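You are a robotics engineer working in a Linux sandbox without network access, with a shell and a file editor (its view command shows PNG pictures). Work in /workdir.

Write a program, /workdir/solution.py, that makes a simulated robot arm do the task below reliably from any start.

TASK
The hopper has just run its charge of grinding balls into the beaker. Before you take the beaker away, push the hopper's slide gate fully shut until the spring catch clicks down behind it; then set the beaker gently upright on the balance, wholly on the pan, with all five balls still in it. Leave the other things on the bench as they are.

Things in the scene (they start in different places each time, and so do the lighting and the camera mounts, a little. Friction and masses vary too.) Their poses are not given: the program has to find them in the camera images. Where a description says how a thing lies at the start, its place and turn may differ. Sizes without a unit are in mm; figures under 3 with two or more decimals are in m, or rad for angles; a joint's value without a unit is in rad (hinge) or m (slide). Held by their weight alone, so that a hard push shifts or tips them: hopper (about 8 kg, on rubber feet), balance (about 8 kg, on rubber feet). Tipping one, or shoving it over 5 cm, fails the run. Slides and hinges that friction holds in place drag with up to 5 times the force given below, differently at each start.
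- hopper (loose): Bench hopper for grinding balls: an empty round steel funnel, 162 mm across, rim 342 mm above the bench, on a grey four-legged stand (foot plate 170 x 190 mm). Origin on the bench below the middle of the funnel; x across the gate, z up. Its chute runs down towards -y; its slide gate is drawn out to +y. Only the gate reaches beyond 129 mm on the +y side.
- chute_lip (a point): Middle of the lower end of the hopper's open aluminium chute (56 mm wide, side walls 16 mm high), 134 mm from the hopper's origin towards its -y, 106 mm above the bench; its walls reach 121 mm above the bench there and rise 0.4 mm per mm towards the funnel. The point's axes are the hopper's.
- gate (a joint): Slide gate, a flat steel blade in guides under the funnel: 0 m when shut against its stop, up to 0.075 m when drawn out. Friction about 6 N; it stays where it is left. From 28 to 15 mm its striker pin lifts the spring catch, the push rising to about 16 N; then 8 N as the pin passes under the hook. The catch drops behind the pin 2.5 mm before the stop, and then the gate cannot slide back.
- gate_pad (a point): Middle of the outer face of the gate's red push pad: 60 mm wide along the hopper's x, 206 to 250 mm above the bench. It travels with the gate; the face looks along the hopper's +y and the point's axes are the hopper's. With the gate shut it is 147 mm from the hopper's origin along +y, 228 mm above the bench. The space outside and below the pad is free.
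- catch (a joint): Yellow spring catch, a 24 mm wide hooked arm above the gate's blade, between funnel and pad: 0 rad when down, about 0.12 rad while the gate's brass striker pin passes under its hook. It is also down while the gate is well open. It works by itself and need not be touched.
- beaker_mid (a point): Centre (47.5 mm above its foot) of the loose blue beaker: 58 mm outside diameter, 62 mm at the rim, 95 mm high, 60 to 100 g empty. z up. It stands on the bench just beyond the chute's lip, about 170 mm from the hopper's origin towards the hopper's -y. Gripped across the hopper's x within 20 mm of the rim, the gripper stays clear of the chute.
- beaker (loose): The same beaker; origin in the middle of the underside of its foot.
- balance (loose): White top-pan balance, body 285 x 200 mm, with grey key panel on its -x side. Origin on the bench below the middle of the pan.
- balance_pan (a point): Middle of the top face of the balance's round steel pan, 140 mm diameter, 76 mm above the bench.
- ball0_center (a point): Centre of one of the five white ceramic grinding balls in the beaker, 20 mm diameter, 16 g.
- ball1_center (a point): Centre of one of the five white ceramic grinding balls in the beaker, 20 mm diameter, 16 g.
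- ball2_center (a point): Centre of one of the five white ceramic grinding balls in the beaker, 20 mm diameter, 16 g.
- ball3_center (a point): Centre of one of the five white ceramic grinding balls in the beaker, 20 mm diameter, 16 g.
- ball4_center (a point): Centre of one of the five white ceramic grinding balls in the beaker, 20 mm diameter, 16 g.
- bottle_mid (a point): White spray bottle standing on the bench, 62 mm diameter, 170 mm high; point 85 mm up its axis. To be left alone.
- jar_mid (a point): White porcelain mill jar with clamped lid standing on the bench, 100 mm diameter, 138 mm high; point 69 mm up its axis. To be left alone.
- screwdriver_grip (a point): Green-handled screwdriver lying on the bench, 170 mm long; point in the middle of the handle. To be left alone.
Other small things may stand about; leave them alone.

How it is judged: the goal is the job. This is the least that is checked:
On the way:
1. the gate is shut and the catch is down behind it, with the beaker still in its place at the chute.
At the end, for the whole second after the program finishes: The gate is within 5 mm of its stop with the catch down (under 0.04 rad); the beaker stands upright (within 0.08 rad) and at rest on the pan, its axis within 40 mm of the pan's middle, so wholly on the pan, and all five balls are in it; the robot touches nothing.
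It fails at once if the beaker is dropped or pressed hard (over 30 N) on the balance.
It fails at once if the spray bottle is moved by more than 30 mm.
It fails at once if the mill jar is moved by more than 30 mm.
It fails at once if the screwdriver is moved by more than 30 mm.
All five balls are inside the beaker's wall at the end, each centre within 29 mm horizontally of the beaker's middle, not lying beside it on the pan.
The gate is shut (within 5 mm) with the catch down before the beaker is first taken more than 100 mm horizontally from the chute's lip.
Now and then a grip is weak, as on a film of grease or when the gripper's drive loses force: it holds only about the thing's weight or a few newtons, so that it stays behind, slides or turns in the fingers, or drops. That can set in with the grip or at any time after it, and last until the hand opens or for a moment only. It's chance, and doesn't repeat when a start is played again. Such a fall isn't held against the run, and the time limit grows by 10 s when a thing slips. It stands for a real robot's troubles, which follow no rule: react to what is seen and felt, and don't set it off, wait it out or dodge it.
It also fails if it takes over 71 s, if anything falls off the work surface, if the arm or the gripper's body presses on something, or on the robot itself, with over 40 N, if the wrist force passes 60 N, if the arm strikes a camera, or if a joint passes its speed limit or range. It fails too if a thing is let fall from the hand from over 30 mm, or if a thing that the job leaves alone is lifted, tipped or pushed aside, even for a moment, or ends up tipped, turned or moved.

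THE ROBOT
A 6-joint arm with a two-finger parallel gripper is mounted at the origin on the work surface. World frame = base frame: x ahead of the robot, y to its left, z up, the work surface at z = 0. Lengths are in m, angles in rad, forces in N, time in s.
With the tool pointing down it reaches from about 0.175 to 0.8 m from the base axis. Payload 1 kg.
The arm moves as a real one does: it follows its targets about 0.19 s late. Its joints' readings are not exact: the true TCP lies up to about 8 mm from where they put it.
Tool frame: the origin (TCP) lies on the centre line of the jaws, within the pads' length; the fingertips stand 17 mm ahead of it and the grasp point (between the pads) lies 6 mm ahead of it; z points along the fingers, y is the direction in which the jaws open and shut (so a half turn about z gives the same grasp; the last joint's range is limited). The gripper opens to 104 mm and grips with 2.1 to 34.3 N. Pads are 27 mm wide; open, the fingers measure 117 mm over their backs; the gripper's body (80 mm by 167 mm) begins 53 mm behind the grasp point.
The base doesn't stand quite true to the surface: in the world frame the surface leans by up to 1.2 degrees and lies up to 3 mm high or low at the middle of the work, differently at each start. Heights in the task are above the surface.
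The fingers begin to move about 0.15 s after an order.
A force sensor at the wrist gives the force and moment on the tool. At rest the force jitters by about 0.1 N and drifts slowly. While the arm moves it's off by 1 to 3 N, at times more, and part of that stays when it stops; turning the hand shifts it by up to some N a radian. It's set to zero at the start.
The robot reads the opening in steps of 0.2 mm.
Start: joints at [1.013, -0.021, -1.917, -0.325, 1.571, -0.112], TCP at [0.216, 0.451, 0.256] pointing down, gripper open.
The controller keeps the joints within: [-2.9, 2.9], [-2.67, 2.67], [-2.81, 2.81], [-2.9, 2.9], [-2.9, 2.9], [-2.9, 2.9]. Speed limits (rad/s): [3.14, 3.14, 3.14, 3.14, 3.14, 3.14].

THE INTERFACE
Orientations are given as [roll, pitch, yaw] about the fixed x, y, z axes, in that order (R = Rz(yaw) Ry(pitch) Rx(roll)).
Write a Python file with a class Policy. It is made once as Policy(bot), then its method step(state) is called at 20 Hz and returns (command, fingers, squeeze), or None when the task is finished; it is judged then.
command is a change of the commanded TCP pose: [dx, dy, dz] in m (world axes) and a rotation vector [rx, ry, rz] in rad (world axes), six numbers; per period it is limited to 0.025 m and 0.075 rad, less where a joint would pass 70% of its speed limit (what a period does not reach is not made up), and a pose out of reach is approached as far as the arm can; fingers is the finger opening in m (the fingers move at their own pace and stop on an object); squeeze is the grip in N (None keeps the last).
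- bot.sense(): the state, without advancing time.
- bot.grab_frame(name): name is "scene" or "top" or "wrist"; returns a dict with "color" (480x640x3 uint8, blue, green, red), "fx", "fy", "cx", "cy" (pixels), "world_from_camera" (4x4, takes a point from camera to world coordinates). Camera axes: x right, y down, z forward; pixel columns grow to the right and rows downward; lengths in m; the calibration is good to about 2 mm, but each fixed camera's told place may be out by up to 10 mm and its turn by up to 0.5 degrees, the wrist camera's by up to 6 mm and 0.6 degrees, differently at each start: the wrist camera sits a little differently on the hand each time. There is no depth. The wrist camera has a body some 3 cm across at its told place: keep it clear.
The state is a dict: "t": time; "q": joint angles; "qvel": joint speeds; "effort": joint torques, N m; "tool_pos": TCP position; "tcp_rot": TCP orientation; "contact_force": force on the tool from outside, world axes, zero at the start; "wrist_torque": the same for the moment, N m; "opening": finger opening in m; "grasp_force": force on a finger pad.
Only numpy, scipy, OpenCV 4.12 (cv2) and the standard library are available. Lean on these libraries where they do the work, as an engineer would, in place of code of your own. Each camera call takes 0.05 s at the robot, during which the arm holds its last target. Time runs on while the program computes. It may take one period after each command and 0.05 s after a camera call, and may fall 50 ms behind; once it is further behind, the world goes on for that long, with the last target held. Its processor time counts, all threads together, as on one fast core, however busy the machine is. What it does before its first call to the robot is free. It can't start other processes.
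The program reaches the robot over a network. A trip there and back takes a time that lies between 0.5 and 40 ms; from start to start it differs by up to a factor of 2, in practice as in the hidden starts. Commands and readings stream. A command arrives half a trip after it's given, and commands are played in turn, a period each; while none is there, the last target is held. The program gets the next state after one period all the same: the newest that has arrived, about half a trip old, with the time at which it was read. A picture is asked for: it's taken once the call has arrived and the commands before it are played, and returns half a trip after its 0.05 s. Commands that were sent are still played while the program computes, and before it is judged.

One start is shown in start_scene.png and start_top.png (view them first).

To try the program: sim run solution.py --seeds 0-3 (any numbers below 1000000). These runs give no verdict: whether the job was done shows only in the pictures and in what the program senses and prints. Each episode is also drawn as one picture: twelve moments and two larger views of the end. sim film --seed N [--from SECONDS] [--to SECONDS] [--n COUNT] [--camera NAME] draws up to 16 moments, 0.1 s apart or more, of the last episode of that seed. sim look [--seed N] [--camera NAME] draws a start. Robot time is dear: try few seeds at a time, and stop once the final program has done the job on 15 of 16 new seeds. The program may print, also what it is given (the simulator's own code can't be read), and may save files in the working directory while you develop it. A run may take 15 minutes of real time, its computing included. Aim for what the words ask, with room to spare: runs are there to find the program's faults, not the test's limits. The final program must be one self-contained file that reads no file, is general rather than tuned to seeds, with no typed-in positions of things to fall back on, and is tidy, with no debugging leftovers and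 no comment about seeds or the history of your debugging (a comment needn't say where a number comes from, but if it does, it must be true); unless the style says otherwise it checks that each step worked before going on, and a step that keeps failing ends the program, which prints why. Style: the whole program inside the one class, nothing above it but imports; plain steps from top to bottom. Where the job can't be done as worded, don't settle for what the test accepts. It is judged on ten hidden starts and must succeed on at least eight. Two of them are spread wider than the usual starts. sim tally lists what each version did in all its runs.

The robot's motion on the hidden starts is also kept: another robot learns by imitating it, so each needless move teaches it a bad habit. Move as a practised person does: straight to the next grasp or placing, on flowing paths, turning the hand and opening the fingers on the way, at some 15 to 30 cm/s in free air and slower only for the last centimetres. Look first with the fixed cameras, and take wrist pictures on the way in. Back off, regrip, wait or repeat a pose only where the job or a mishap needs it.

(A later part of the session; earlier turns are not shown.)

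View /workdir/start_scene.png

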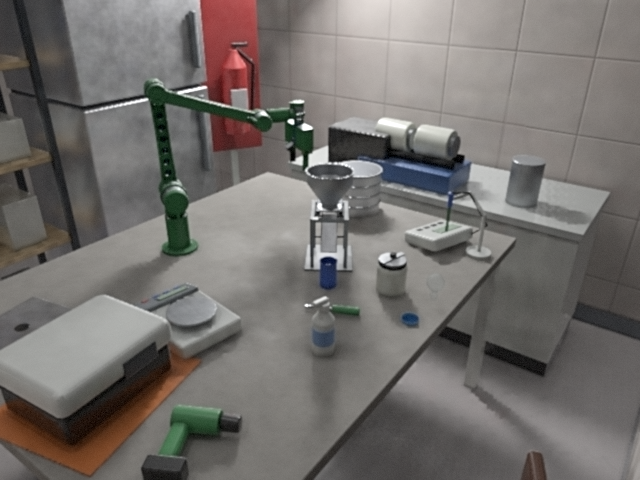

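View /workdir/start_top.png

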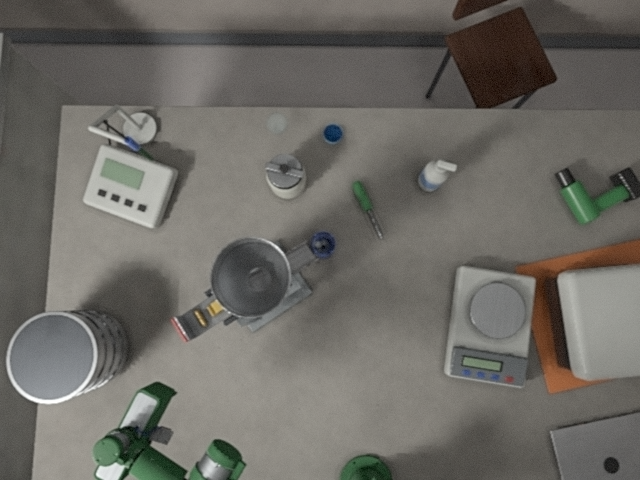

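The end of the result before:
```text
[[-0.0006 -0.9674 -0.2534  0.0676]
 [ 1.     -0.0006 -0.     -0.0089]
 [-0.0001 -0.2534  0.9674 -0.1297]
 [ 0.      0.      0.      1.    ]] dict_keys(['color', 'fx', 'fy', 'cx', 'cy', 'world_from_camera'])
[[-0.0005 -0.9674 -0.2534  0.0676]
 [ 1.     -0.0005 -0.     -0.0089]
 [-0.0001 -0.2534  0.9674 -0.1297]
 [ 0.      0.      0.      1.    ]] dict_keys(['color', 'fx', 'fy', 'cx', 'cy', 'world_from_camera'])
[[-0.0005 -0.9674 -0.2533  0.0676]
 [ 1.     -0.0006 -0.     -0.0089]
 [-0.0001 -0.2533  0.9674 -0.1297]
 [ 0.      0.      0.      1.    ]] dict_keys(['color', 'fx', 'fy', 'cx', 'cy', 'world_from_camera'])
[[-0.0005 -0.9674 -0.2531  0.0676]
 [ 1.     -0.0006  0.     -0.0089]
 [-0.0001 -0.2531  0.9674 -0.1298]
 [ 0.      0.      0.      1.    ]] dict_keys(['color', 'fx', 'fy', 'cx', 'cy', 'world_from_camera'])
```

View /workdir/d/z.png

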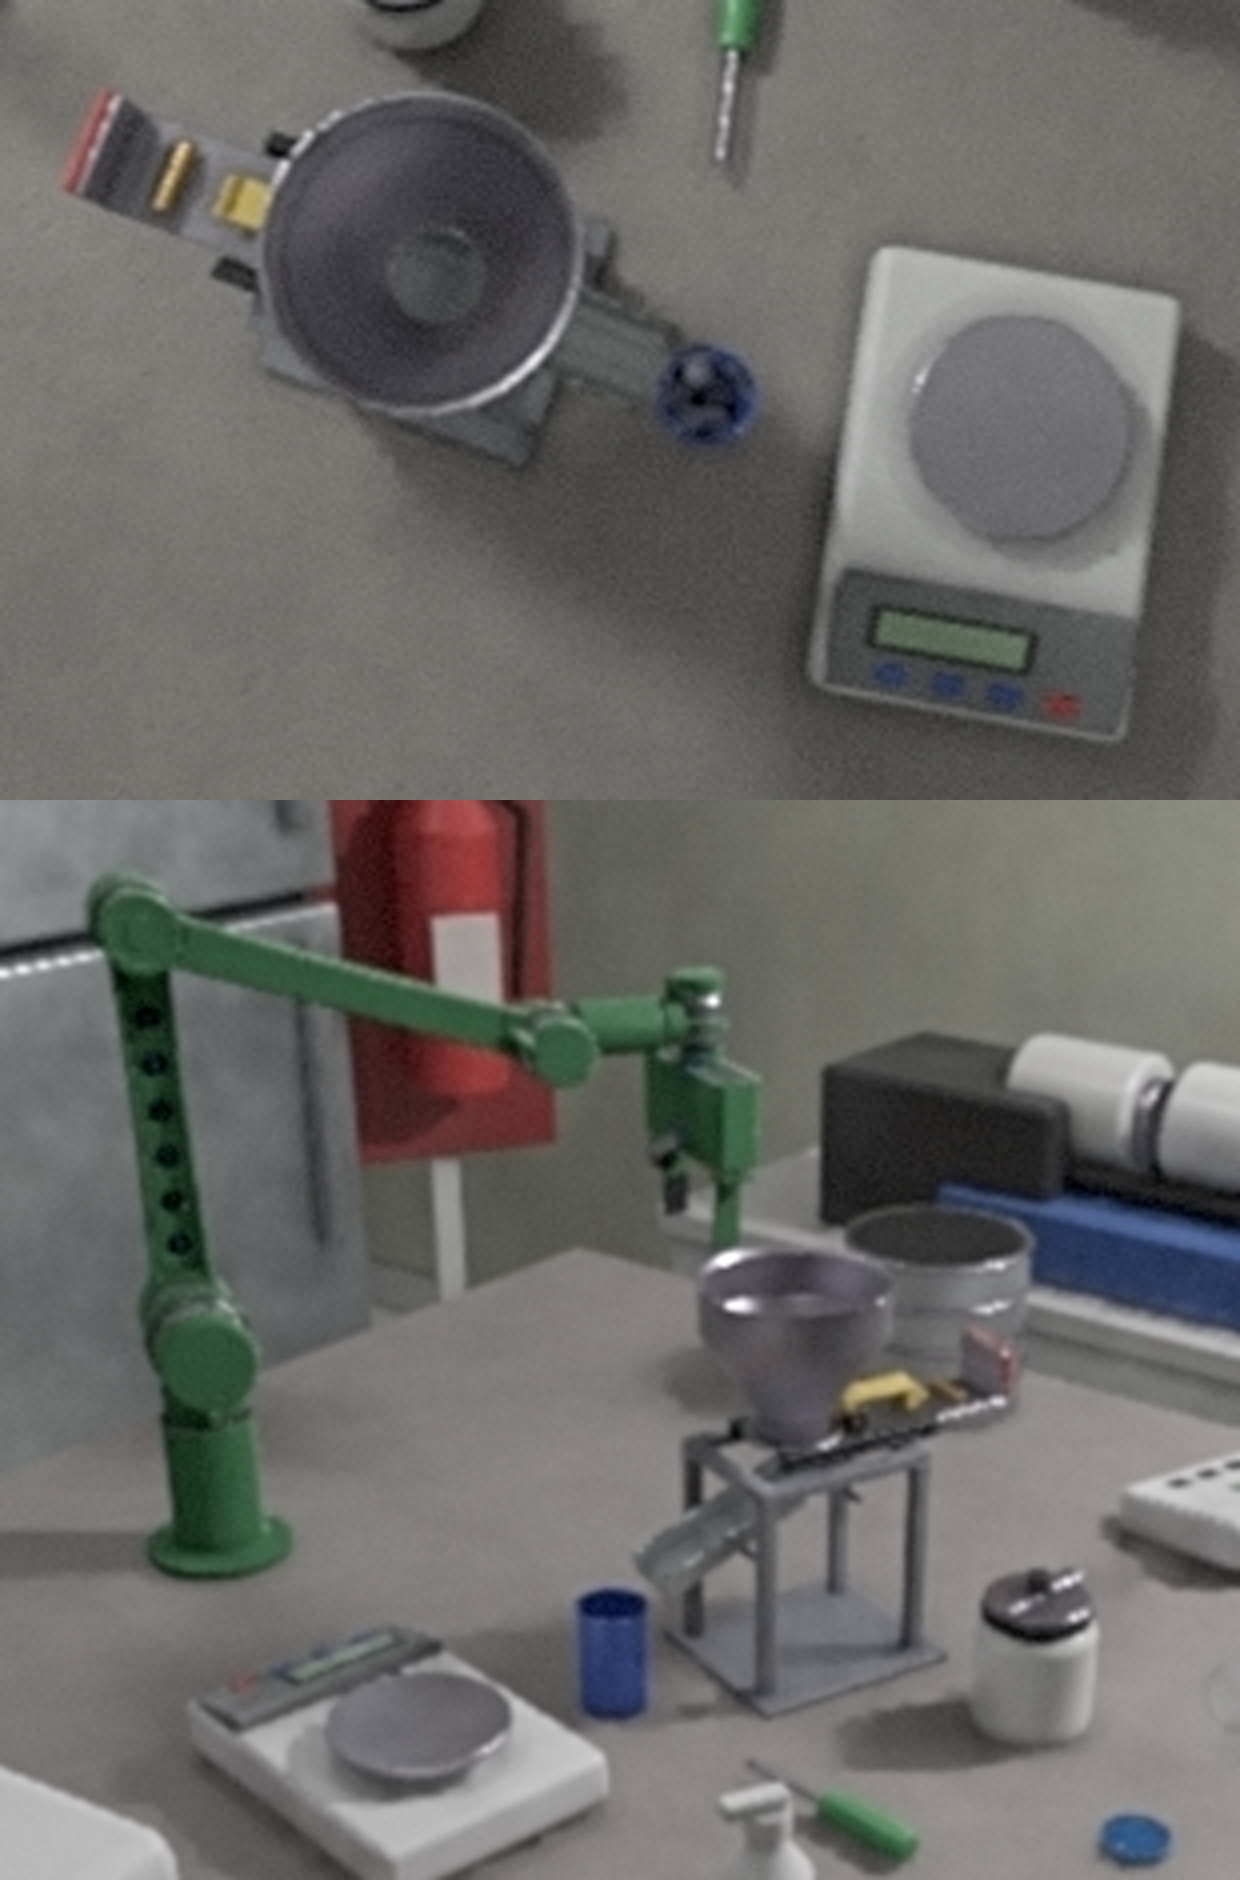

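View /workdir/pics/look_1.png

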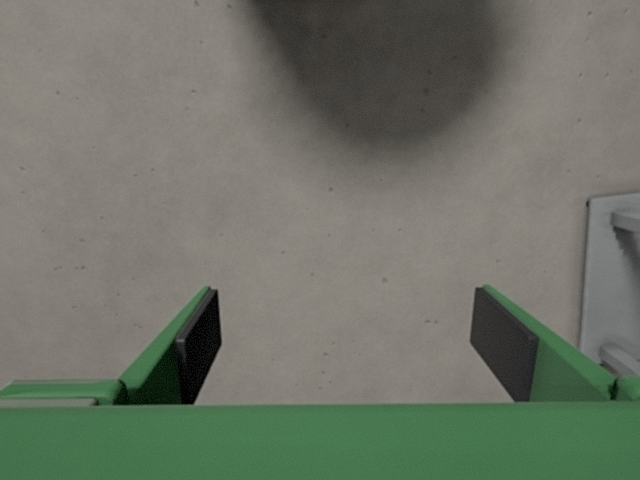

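```bash
cd /workdir; cat > v1.py <<'E'
import pickle,cv2,numpy as np,time
np.set_printoptions(precision=3,suppress=True,linewidth=200)
def K(f): return np.array([[f['fx'],0,f['cx']],[0,f['fy'],f['cy']],[0,0,1]])
def plan(f,z,lo,size,res):
    P=K(f)@np.linalg.inv(f['world_from_camera'])[:3]
    H=P@np.array([[res,0,lo[0]],[0,res,lo[1]],[0,0,z],[0,0,1]])
    return cv2.warpPerspective(f['color'],H,size,flags=cv2.INTER_LINEAR|cv2.WARP_INVERSE_MAP,borderMode=cv2.BORDER_REPLICATE)
def ring(img,r):
    g=cv2.GaussianBlur(cv2.cvtColor(img,cv2.COLOR_BGR2GRAY).astype(np.float32),(0,0),0.8)
    gx,gy=cv2.Sobel(g,-1,1,0),cv2.Sobel(g,-1,0,1)
    n=gx*gx+gy*gy+15**2
    m=int(r+4);y,x=np.mgrid[-m:m+1,-m:m+1];a=np.arctan2(y,x);w=np.exp(-.5*((np.hypot(x,y)-r)/.8)**2);w/=w.sum()
    return cv2.filter2D((gx*gx-gy*gy)/n,-1,w*np.cos(2*a))+cv2.filter2D(2*gx*gy/n,-1,w*np.sin(2*a))
def peaks(s,lo,res):
    s=s.copy();o=[]
    for i in range(2):
        _,v,_,p=cv2.minMaxLoc(s);o.append(np.r_[lo+res*np.array(p),v]);cv2.circle(s,p,15,0,-1)
    return o
def onplane(f,uv,z):
    T=f['world_from_camera'];d=np.c_[uv,np.ones(len(uv))]@np.linalg.inv(K(f)).T@T[:3,:3].T
    return T[:3,3]+d*((z-T[2,3])/d[:,2:])
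def blobs(f,mask,z):
    n,l,st,_=cv2.connectedComponentsWithStats(mask.astype(np.uint8))
    for i in range(1,n):
        if 20<st[i,4]<1500:
            p=onplane(f,np.argwhere(l==i)[:,::-1],z)[:,:2]
            c,s,a=cv2.minAreaRect((p*1000).astype(np.float32));yield np.r_[c,sorted(s),st[i,4]].round().astype(int)
if __name__=='__main__':
  lo=np.array([0.1,-.8])
  for i in range(24):
    F,st=pickle.load(open(f'd/s{i}.pkl','rb'));f=F['top'];t=time.time()
    fu=peaks(ring(plan(f,.342,lo,(400,800),.002),40),lo,.002);pa=peaks(ring(plan(f,.076,lo,(400,800),.002),35),lo,.002)
    print(i,'fun',*fu,'pan',*pa,round(time.time()-t,2))
    b,g,r=cv2.split(cv2.GaussianBlur(f['color'],(0,0),.7).astype(np.float32))
    print('   red',*blobs(f,(r-g>25)&(r>1.25*g)&(g-b<.3*(r-g)),.25))
    print('   blue',*blobs(f,(b-g>15)&(b>1.3*g)&(g-r<.6*(b-g)),.095))
  F,st=pickle.load(open(f'd/s5.pkl','rb'))
  for z in (.15,.2,.25,.3): print(onplane(F['top'],np.array([[42,364]]),z),onplane(F['scene'],np.array([[120+938/4,60+438/4]]),z))
E
python3 v1.py
```

```text
0 fun [0.508 0.22  0.842] [0.354 0.632 0.726] pan [ 0.532 -0.224  0.734] [0.79  0.652 0.462] 0.19
   red [572 407  10  57 112] [ 399 -271   12   17   49]
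   blue [876 616  13  41  62] [451  59  47  54 178] [ 380 -288    9   15   27] [ 368 -255    9   12   27] [ 357 -222   10   14   27]
1 fun [0.342 0.646 0.945] [0.518 0.246 0.688] pan [ 0.64  -0.202  0.663] [0.74  0.666 0.484] 0.17
   red [519 435  11  57 139] [ 471 -208   13   15   43]
   blue [855 622  13  39  63] [512  79  52  52 222] [ 472 -149   10   15   27] [ 472 -183    7   13   22]
2 fun [0.496 0.22  0.798] [0.352 0.636 0.748] pan [ 0.584 -0.32   0.686] [0.79  0.654 0.451] 0.14
   red [459 418   8  55  90] [ 421 -304    8   13   28]
   blue [876 614  11  41  66] [529  59  55  55 229] [ 422 -258   10   13   26] [ 421 -293    7   13   22] [ 421 -328   10   13   26]
3 fun [0.342 0.622 0.972] [0.572 0.022 0.726] pan [ 0.548 -0.328  0.78 ] [0.776 0.642 0.457] 0.16
   red [558 215   8  53  80] [ 390 -307   13   17   44]
   blue [866 612   9  22  28] [ 588 -162   13   23   40] [ 387 -260   10   12   24] [ 386 -295    7   12   23] [ 386 -329   10   12   23]
4 fun [0.346 0.632 0.956] [0.478 0.254 0.762] pan [ 0.422 -0.332  0.689] [0.772 0.642 0.446] 0.15
   red [425 440  11  58 121] [ 285 -318   12   19   50]
   blue [858 606  11  37  50] [527  80  30  54 122] [522 114  11  28  41] [497 100   5  24  21] [ 263 -272    9   15   27] [ 261 -306    9   15   30] [ 262 -342    9   15   31]
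5 fun [0.348 0.628 0.815] [0.536 0.162 0.687] pan [ 0.448 -0.188  0.746] [0.782 0.646 0.451] 0.15
   red [612 353  11  56 118] [ 303 -161   10   15   36]
   blue [865 605  11  38  46] [468  -1  34  56 168] [304 -96  10  12  25] [ 297 -129    9   12   26] [ 291 -164    9   14   27]
6 fun [0.348 0.626 0.826] [0.456 0.194 0.79 ] pan [ 0.398 -0.244  0.686] [0.774 0.644 0.457] 0.13
   red [455 392   9  55 121] [ 265 -203   10   13   36]
   blue [854 611  13  40  67] [457  19  38  57 122] [ 252 -175    9   12   24] [ 243 -210    8   13   21]
7 fun [0.336 0.622 0.969] [0.578 0.066 0.72 ] pan [ 0.476 -0.264  0.712] [0.776 0.65  0.461] 0.13
   red [640 248  12  58 134] [ 326 -259   12   18   54]
   blue [864 615  13  42  63] [522 -89  52  56 257] [ 318 -205    9   14   30] [ 316 -239    9   17   33] [ 315 -273    9   14   32]
8 fun [0.476 0.174 0.8  ] [0.354 0.63  0.709] pan [ 0.49  -0.36   0.691] [0.782 0.642 0.479] 0.13
   red [417 355   9  57 101] [ 340 -327   10   15   39]
   blue [865 604  11  34  49] [529  -1  27  55 130] [ 327 -319    7   15   21]
9 fun [0.362 0.636 0.968] [0.62  0.09  0.697] pan [ 0.606 -0.244  0.647] [0.788 0.648 0.459] 0.11
   red [666 278   6  49  51] [ 449 -259    9   11   23]
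   blue [874 610   8  33  30] [570 -82  29  55 132]
10 fun [0.354 0.634 0.788] [0.542 0.104 0.748] pan [ 0.554 -0.25   0.753] [0.584 0.134 0.46 ] 0.14
   red [579 305   9  56  92] [ 399 -225   11   15   39]
   blue [864 611  11  34  48] [521 -74  13  35  58] [483 -62   6  22  22] [ 393 -232   10   13   23]
11 fun [0.332 0.626 0.965] [0.468 0.054 0.682] pan [ 0.566 -0.31   0.67 ] [0.762 0.644 0.464] 0.16
   red [517 241   6  50  60] [ 398 -272    8   11   26]
   blue [846 607  11  38  52] [ 424 -115   41   54  232] [ 414 -221   10   15   32] [ 407 -256   12   14   30] [ 402 -289   10   15   28]
12 fun [0.346 0.634 0.759] [0.546 0.206 0.681] pan [ 0.616 -0.244  0.695] [ 0.588 -0.258  0.434] 0.14
   red [558 405   9  52 100] [ 452 -244   11   13   31]
   blue [863 614  12  40  63] [544  35  54  55 251] [ 450 -226   10   15   27] [ 452 -261   10   15   28] [ 445 -191   10   15   27]
13 fun [0.358 0.64  0.956] [0.46  0.198 0.732] pan [ 0.594 -0.268  0.672] [0.788 0.656 0.455] 0.15
   red [435 408  10  55 115] [ 426 -214   11   15   38]
   blue [477  29  47  51 160]
14 fun [0.34  0.636 0.784] [0.572 0.092 0.699] pan [ 0.554 -0.244  0.662] [0.77  0.656 0.459] 0.12
   red [541 293  11  57 130] [ 392 -199    8   13   29]
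   blue [847 614   9  21  28] [601 -77  56  56 339] [ 409 -142   10   15   29] [ 401 -175   11   15   29] [ 392 -209   12   15   33]
15 fun [0.342 0.636 0.955] [0.49  0.05  0.745] pan [ 0.652 -0.294  0.717] [0.778 0.656 0.464] 0.12
   red [541 241   9  53  91] [ 475 -274   11   15   39]
   blue [ 491 -221   10   12   24] [ 487 -255    7   13   23] [ 484 -290   10   13   25] [ 448 -117   42   56  207]
16 fun [0.342 0.622 0.966] [0.518 0.198 0.717] pan [ 0.434 -0.362  0.633] [0.772 0.636 0.435] 0.11
   red [477 393  11  56 121] [ 303 -369    8   15   33]
   blue [852 598   9  26  35] [559  27  53  56 271] [ 277 -400    9   17   32] [ 270 -366    9   17   31] [ 264 -331    9   15   31]
17 fun [0.338 0.638 0.972] [0.45  0.084 0.684] pan [ 0.584 -0.294  0.595] [0.768 0.658 0.452] 0.13
   red [463 285  10  56 125] [ 425 -271   10   17   40]
   blue [853 623   9  31  38] [435 -84  41  54 137]
18 fun [0.344 0.628 0.952] [0.558 0.196 0.74 ] pan [ 0.452 -0.208  0.683] [0.78  0.652 0.454] 0.1
   red [594 398   6  50  60] [ 306 -202    8   11   26]
   blue [861 615  14  42  76] [534  32  55  58 272] [ 298 -139    9   17   33] [ 295 -174   12   19   38] [ 291 -208   11   17   36]
19 fun [0.348 0.632 0.838] [0.566 0.162 0.678] pan [ 0.566 -0.172  0.637] [0.78  0.658 0.461] 0.11
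   red [626 353   7  54  77] [ 409 -173   10   15   40]
   blue [515   6  48  55 167]
20 fun [0.616 0.088 0.778] [0.342 0.628 0.738] pan [ 0.444 -0.282  0.649] [0.772 0.64  0.465] 0.11
   red [652 277  10  58 102] [ 299 -264   10   16   40]
   blue [855 602  12  39  64] [599 -92  15  32  55] [ 280 -215   10   13   24] [ 280 -249   10   15   30] [ 278 -286   11   17   28]
21 fun [0.568 0.136 0.841] [0.36  0.648 0.671] pan [ 0.422 -0.292  0.624] [0.788 0.658 0.45 ] 0.15
   red [576 332   7  52  81] [ 300 -304   10   13   33]
   blue [ 267 -331   10   13   24] [ 261 -296    7   15   25] [ 255 -261    7   15   24]
22 fun [0.346 0.628 0.962] [0.626 0.15  0.684] pan [ 0.448 -0.252  0.792] [0.776 0.642 0.453] 0.14
   red [618 349   9  57 130] [ 325 -278   12   17   50]
   blue [863 607  14  46  83] [621 -17  54  64 367] [ 300 -298   11   17   40] [ 291 -264   11   17   39] [ 282 -230   11   17   37]
23 fun [0.348 0.628 0.964] [0.498 0.056 0.769] pan [ 0.512 -0.294  0.534] [0.78  0.64  0.452] 0.12
   red [584 235   9  55 101] [ 374 -313   12   13   33]
   blue [863 600  13  40  64] [ 428 -102   50   55  306] [ 358 -339   10   15   26] [ 350 -304   10   13   23] [ 341 -269    7   13   23]
[[0.335 0.738 0.15 ]] [[0.262 0.812 0.15 ]]
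[[0.339 0.708 0.2  ]] [[0.342 0.683 0.2  ]]
[[0.344 0.679 0.25 ]] [[0.422 0.553 0.25 ]]
[[0.348 0.65  0.3  ]] [[0.502 0.424 0.3  ]]
```

```bash
cd /workdir; cat > probe.py <<'E'
import pickle
import cv2
import numpy as np
from scipy.interpolate import BSpline
from scipy.spatial.transform import Rotation
exec(open('/workdir/v1.py').read().split("if __name__")[0])
class Policy:
    def __init__(s,bot):
        s.bot=bot; s.g=s.run(); s.log=[]; s.pics=[]; s.f=0.104; s.tag=''
    def step(s,st):
        s.st=st; c=next(s.g,None)
        s.log.append((s.tag,st,s.pose.copy()))
        if c is None: pickle.dump((s.log,s.pics),open(f'/workdir/d/run_{s.key}.pkl','wb')); print('KEY',s.key)
        return c
    def pic(s,n='wrist'): s.pics.append((s.tag,n,s.bot.grab_frame(n),s.st))
    def go(s,p):
        r=Rotation.from_euler('xyz',[np.pi,p[4],p[3]])
        c=np.r_[p[:3]-s.pose[:3],(r*s.rot.inv()).as_rotvec()]; s.pose=np.array(p); s.rot=r
        return c,s.f,25.
    def glide(s,pts,v=.25,pics=()):
        P=np.array([s.pose,*pts]);k=min(3,len(P)-1)
        path=BSpline(np.r_[[0]*k,np.linspace(0,1,len(P)-k+1),[1]*k],P,k)(np.linspace(0,1,200))
        d=np.diff(path,axis=0);L=np.r_[0,np.cumsum(np.maximum(np.linalg.norm(d[:,:3],axis=1),np.linalg.norm(d[:,3:],axis=1)*v/1.4))]
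        x=u=0;pics=list(pics)
        while x<L[-1]:
            u=min(v,u+.8*.05,np.sqrt(2*.5*(L[-1]-x))+.005);x+=u*.05
            yield s.go(np.array([np.interp(x,L,c) for c in path.T]))
            if pics and L[-1]-x<pics[0]: pics.pop(0); s.pic()
    def wait(s,n):
        for i in range(n): yield s.go(s.pose)
    def run(s):
        s.pose=np.r_[s.st['tool_pos'],s.st['tcp_rot'][2],0];s.rot=Rotation.from_euler('xyz',[np.pi,0,s.pose[3]])
        s.pic('top');s.pic();f=s.pics[0][2];s.key=int(f['color'].astype(np.int64).sum())%1000000
        lo=np.array([0.1,-.8])
        b,g,r=cv2.split(cv2.GaussianBlur(f['color'],(0,0),.7).astype(np.float32))
        pad=max(blobs(f,(r-g>25)&(r>1.25*g)&(g-b<.3*(r-g)),.25),key=lambda a:a[3])[:2]/1000
        fu=min(peaks(ring(plan(f,.342,lo,(400,800),.002),40),lo,.002),key=lambda a:np.linalg.norm(a[:2]-pad))[:2]
        D=np.linalg.norm(pad-fu);o=(pad-fu)/D;yaw=np.arctan2(o[1],o[0]);T=.3
        print(pad,fu,D-.147,yaw); s.pics.append(('geo',pad,fu,o))
        P=lambda d,z,y=yaw:np.r_[fu+o*d,z,y,T]
        s.f=0;s.tag='app'
        yield from s.glide([P(D+.12,.30),P(D+.05,.27),P(D+.04,.238)],pics=(.12,.08,.04))
        yield from s.wait(10);s.pic();s.tag='push';f0=s.st['contact_force'];d=D+.04
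        while (s.st['contact_force']-f0)[:2]@o<30 and d>.12:
            d-=.0015;yield s.go(P(d,.238))
        yield from s.wait(6);s.pic();s.tag='over'
        yield from s.glide([P(.21,.25),P(.19,.42,yaw-.5),P(0,.42,yaw-1.57),P(-.2,.42,yaw-2.7),P(-.19,.25,yaw-np.pi),P(-.17,.14,yaw-np.pi)],pics=(.85,.8,.75,.15,.1,.05))
        yield from s.wait(10);s.pic();s.pic('top');s.pic('scene')
E
cat > r.sh <<'E'
sim run $1 --seeds $2 > o.txt; cat o.txt
python3 - <<'F'
import re,os
for blk in open('o.txt').read().split('seed ')[1:]:
    m=re.search(r'KEY (\d+)',blk)
    if m and os.path.exists(f'd/run_{m[1]}.pkl'): os.rename(f'd/run_{m[1]}.pkl',f'd/r{blk.split(":")[0]}.pkl')
F
E
bash r.sh probe.py 0-2; python3 -c "import matplotlib"
```

```text
seed 0: ran (12.98 s)
  peaks (forces smoothed over 0.04 s; joint_speed as a share of its limit): {'wrist_N': 29.59, 'joint_speed': 0.41}
  printed:
    [0.572 0.407] [0.508 0.22 ] 0.05064867821465441 1.241045943058368
    KEY 732736
seed 1: ran (12.42 s)
  peaks (forces smoothed over 0.04 s; joint_speed as a share of its limit): {'wrist_N': 30.67, 'joint_speed': 0.35}
  printed:
    [0.519 0.435] [0.518 0.246] 0.04200264548413074 1.5655053708764959
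    KEY 314896
seed 2: ran (12.57 s)
  peaks (forces smoothed over 0.04 s; joint_speed as a share of its limit): {'wrist_N': 31.68, 'joint_speed': 0.32}
  printed:
    [0.459 0.418] [0.496 0.22 ] 0.054427406278291734 1.7555343348107253
    KEY 365517
seed 0 drawn, picture: /workdir/pics/film_27_0.png
seed 1 drawn, picture: /workdir/pics/film_27_1.png
seed 2 drawn, picture: /workdir/pics/film_27_2.png
3 run
Traceback (most recent call last):
  File "<string>", line 1, in <module>
    import matplotlib
ModuleNotFoundError: No module named 'matplotlib'
```

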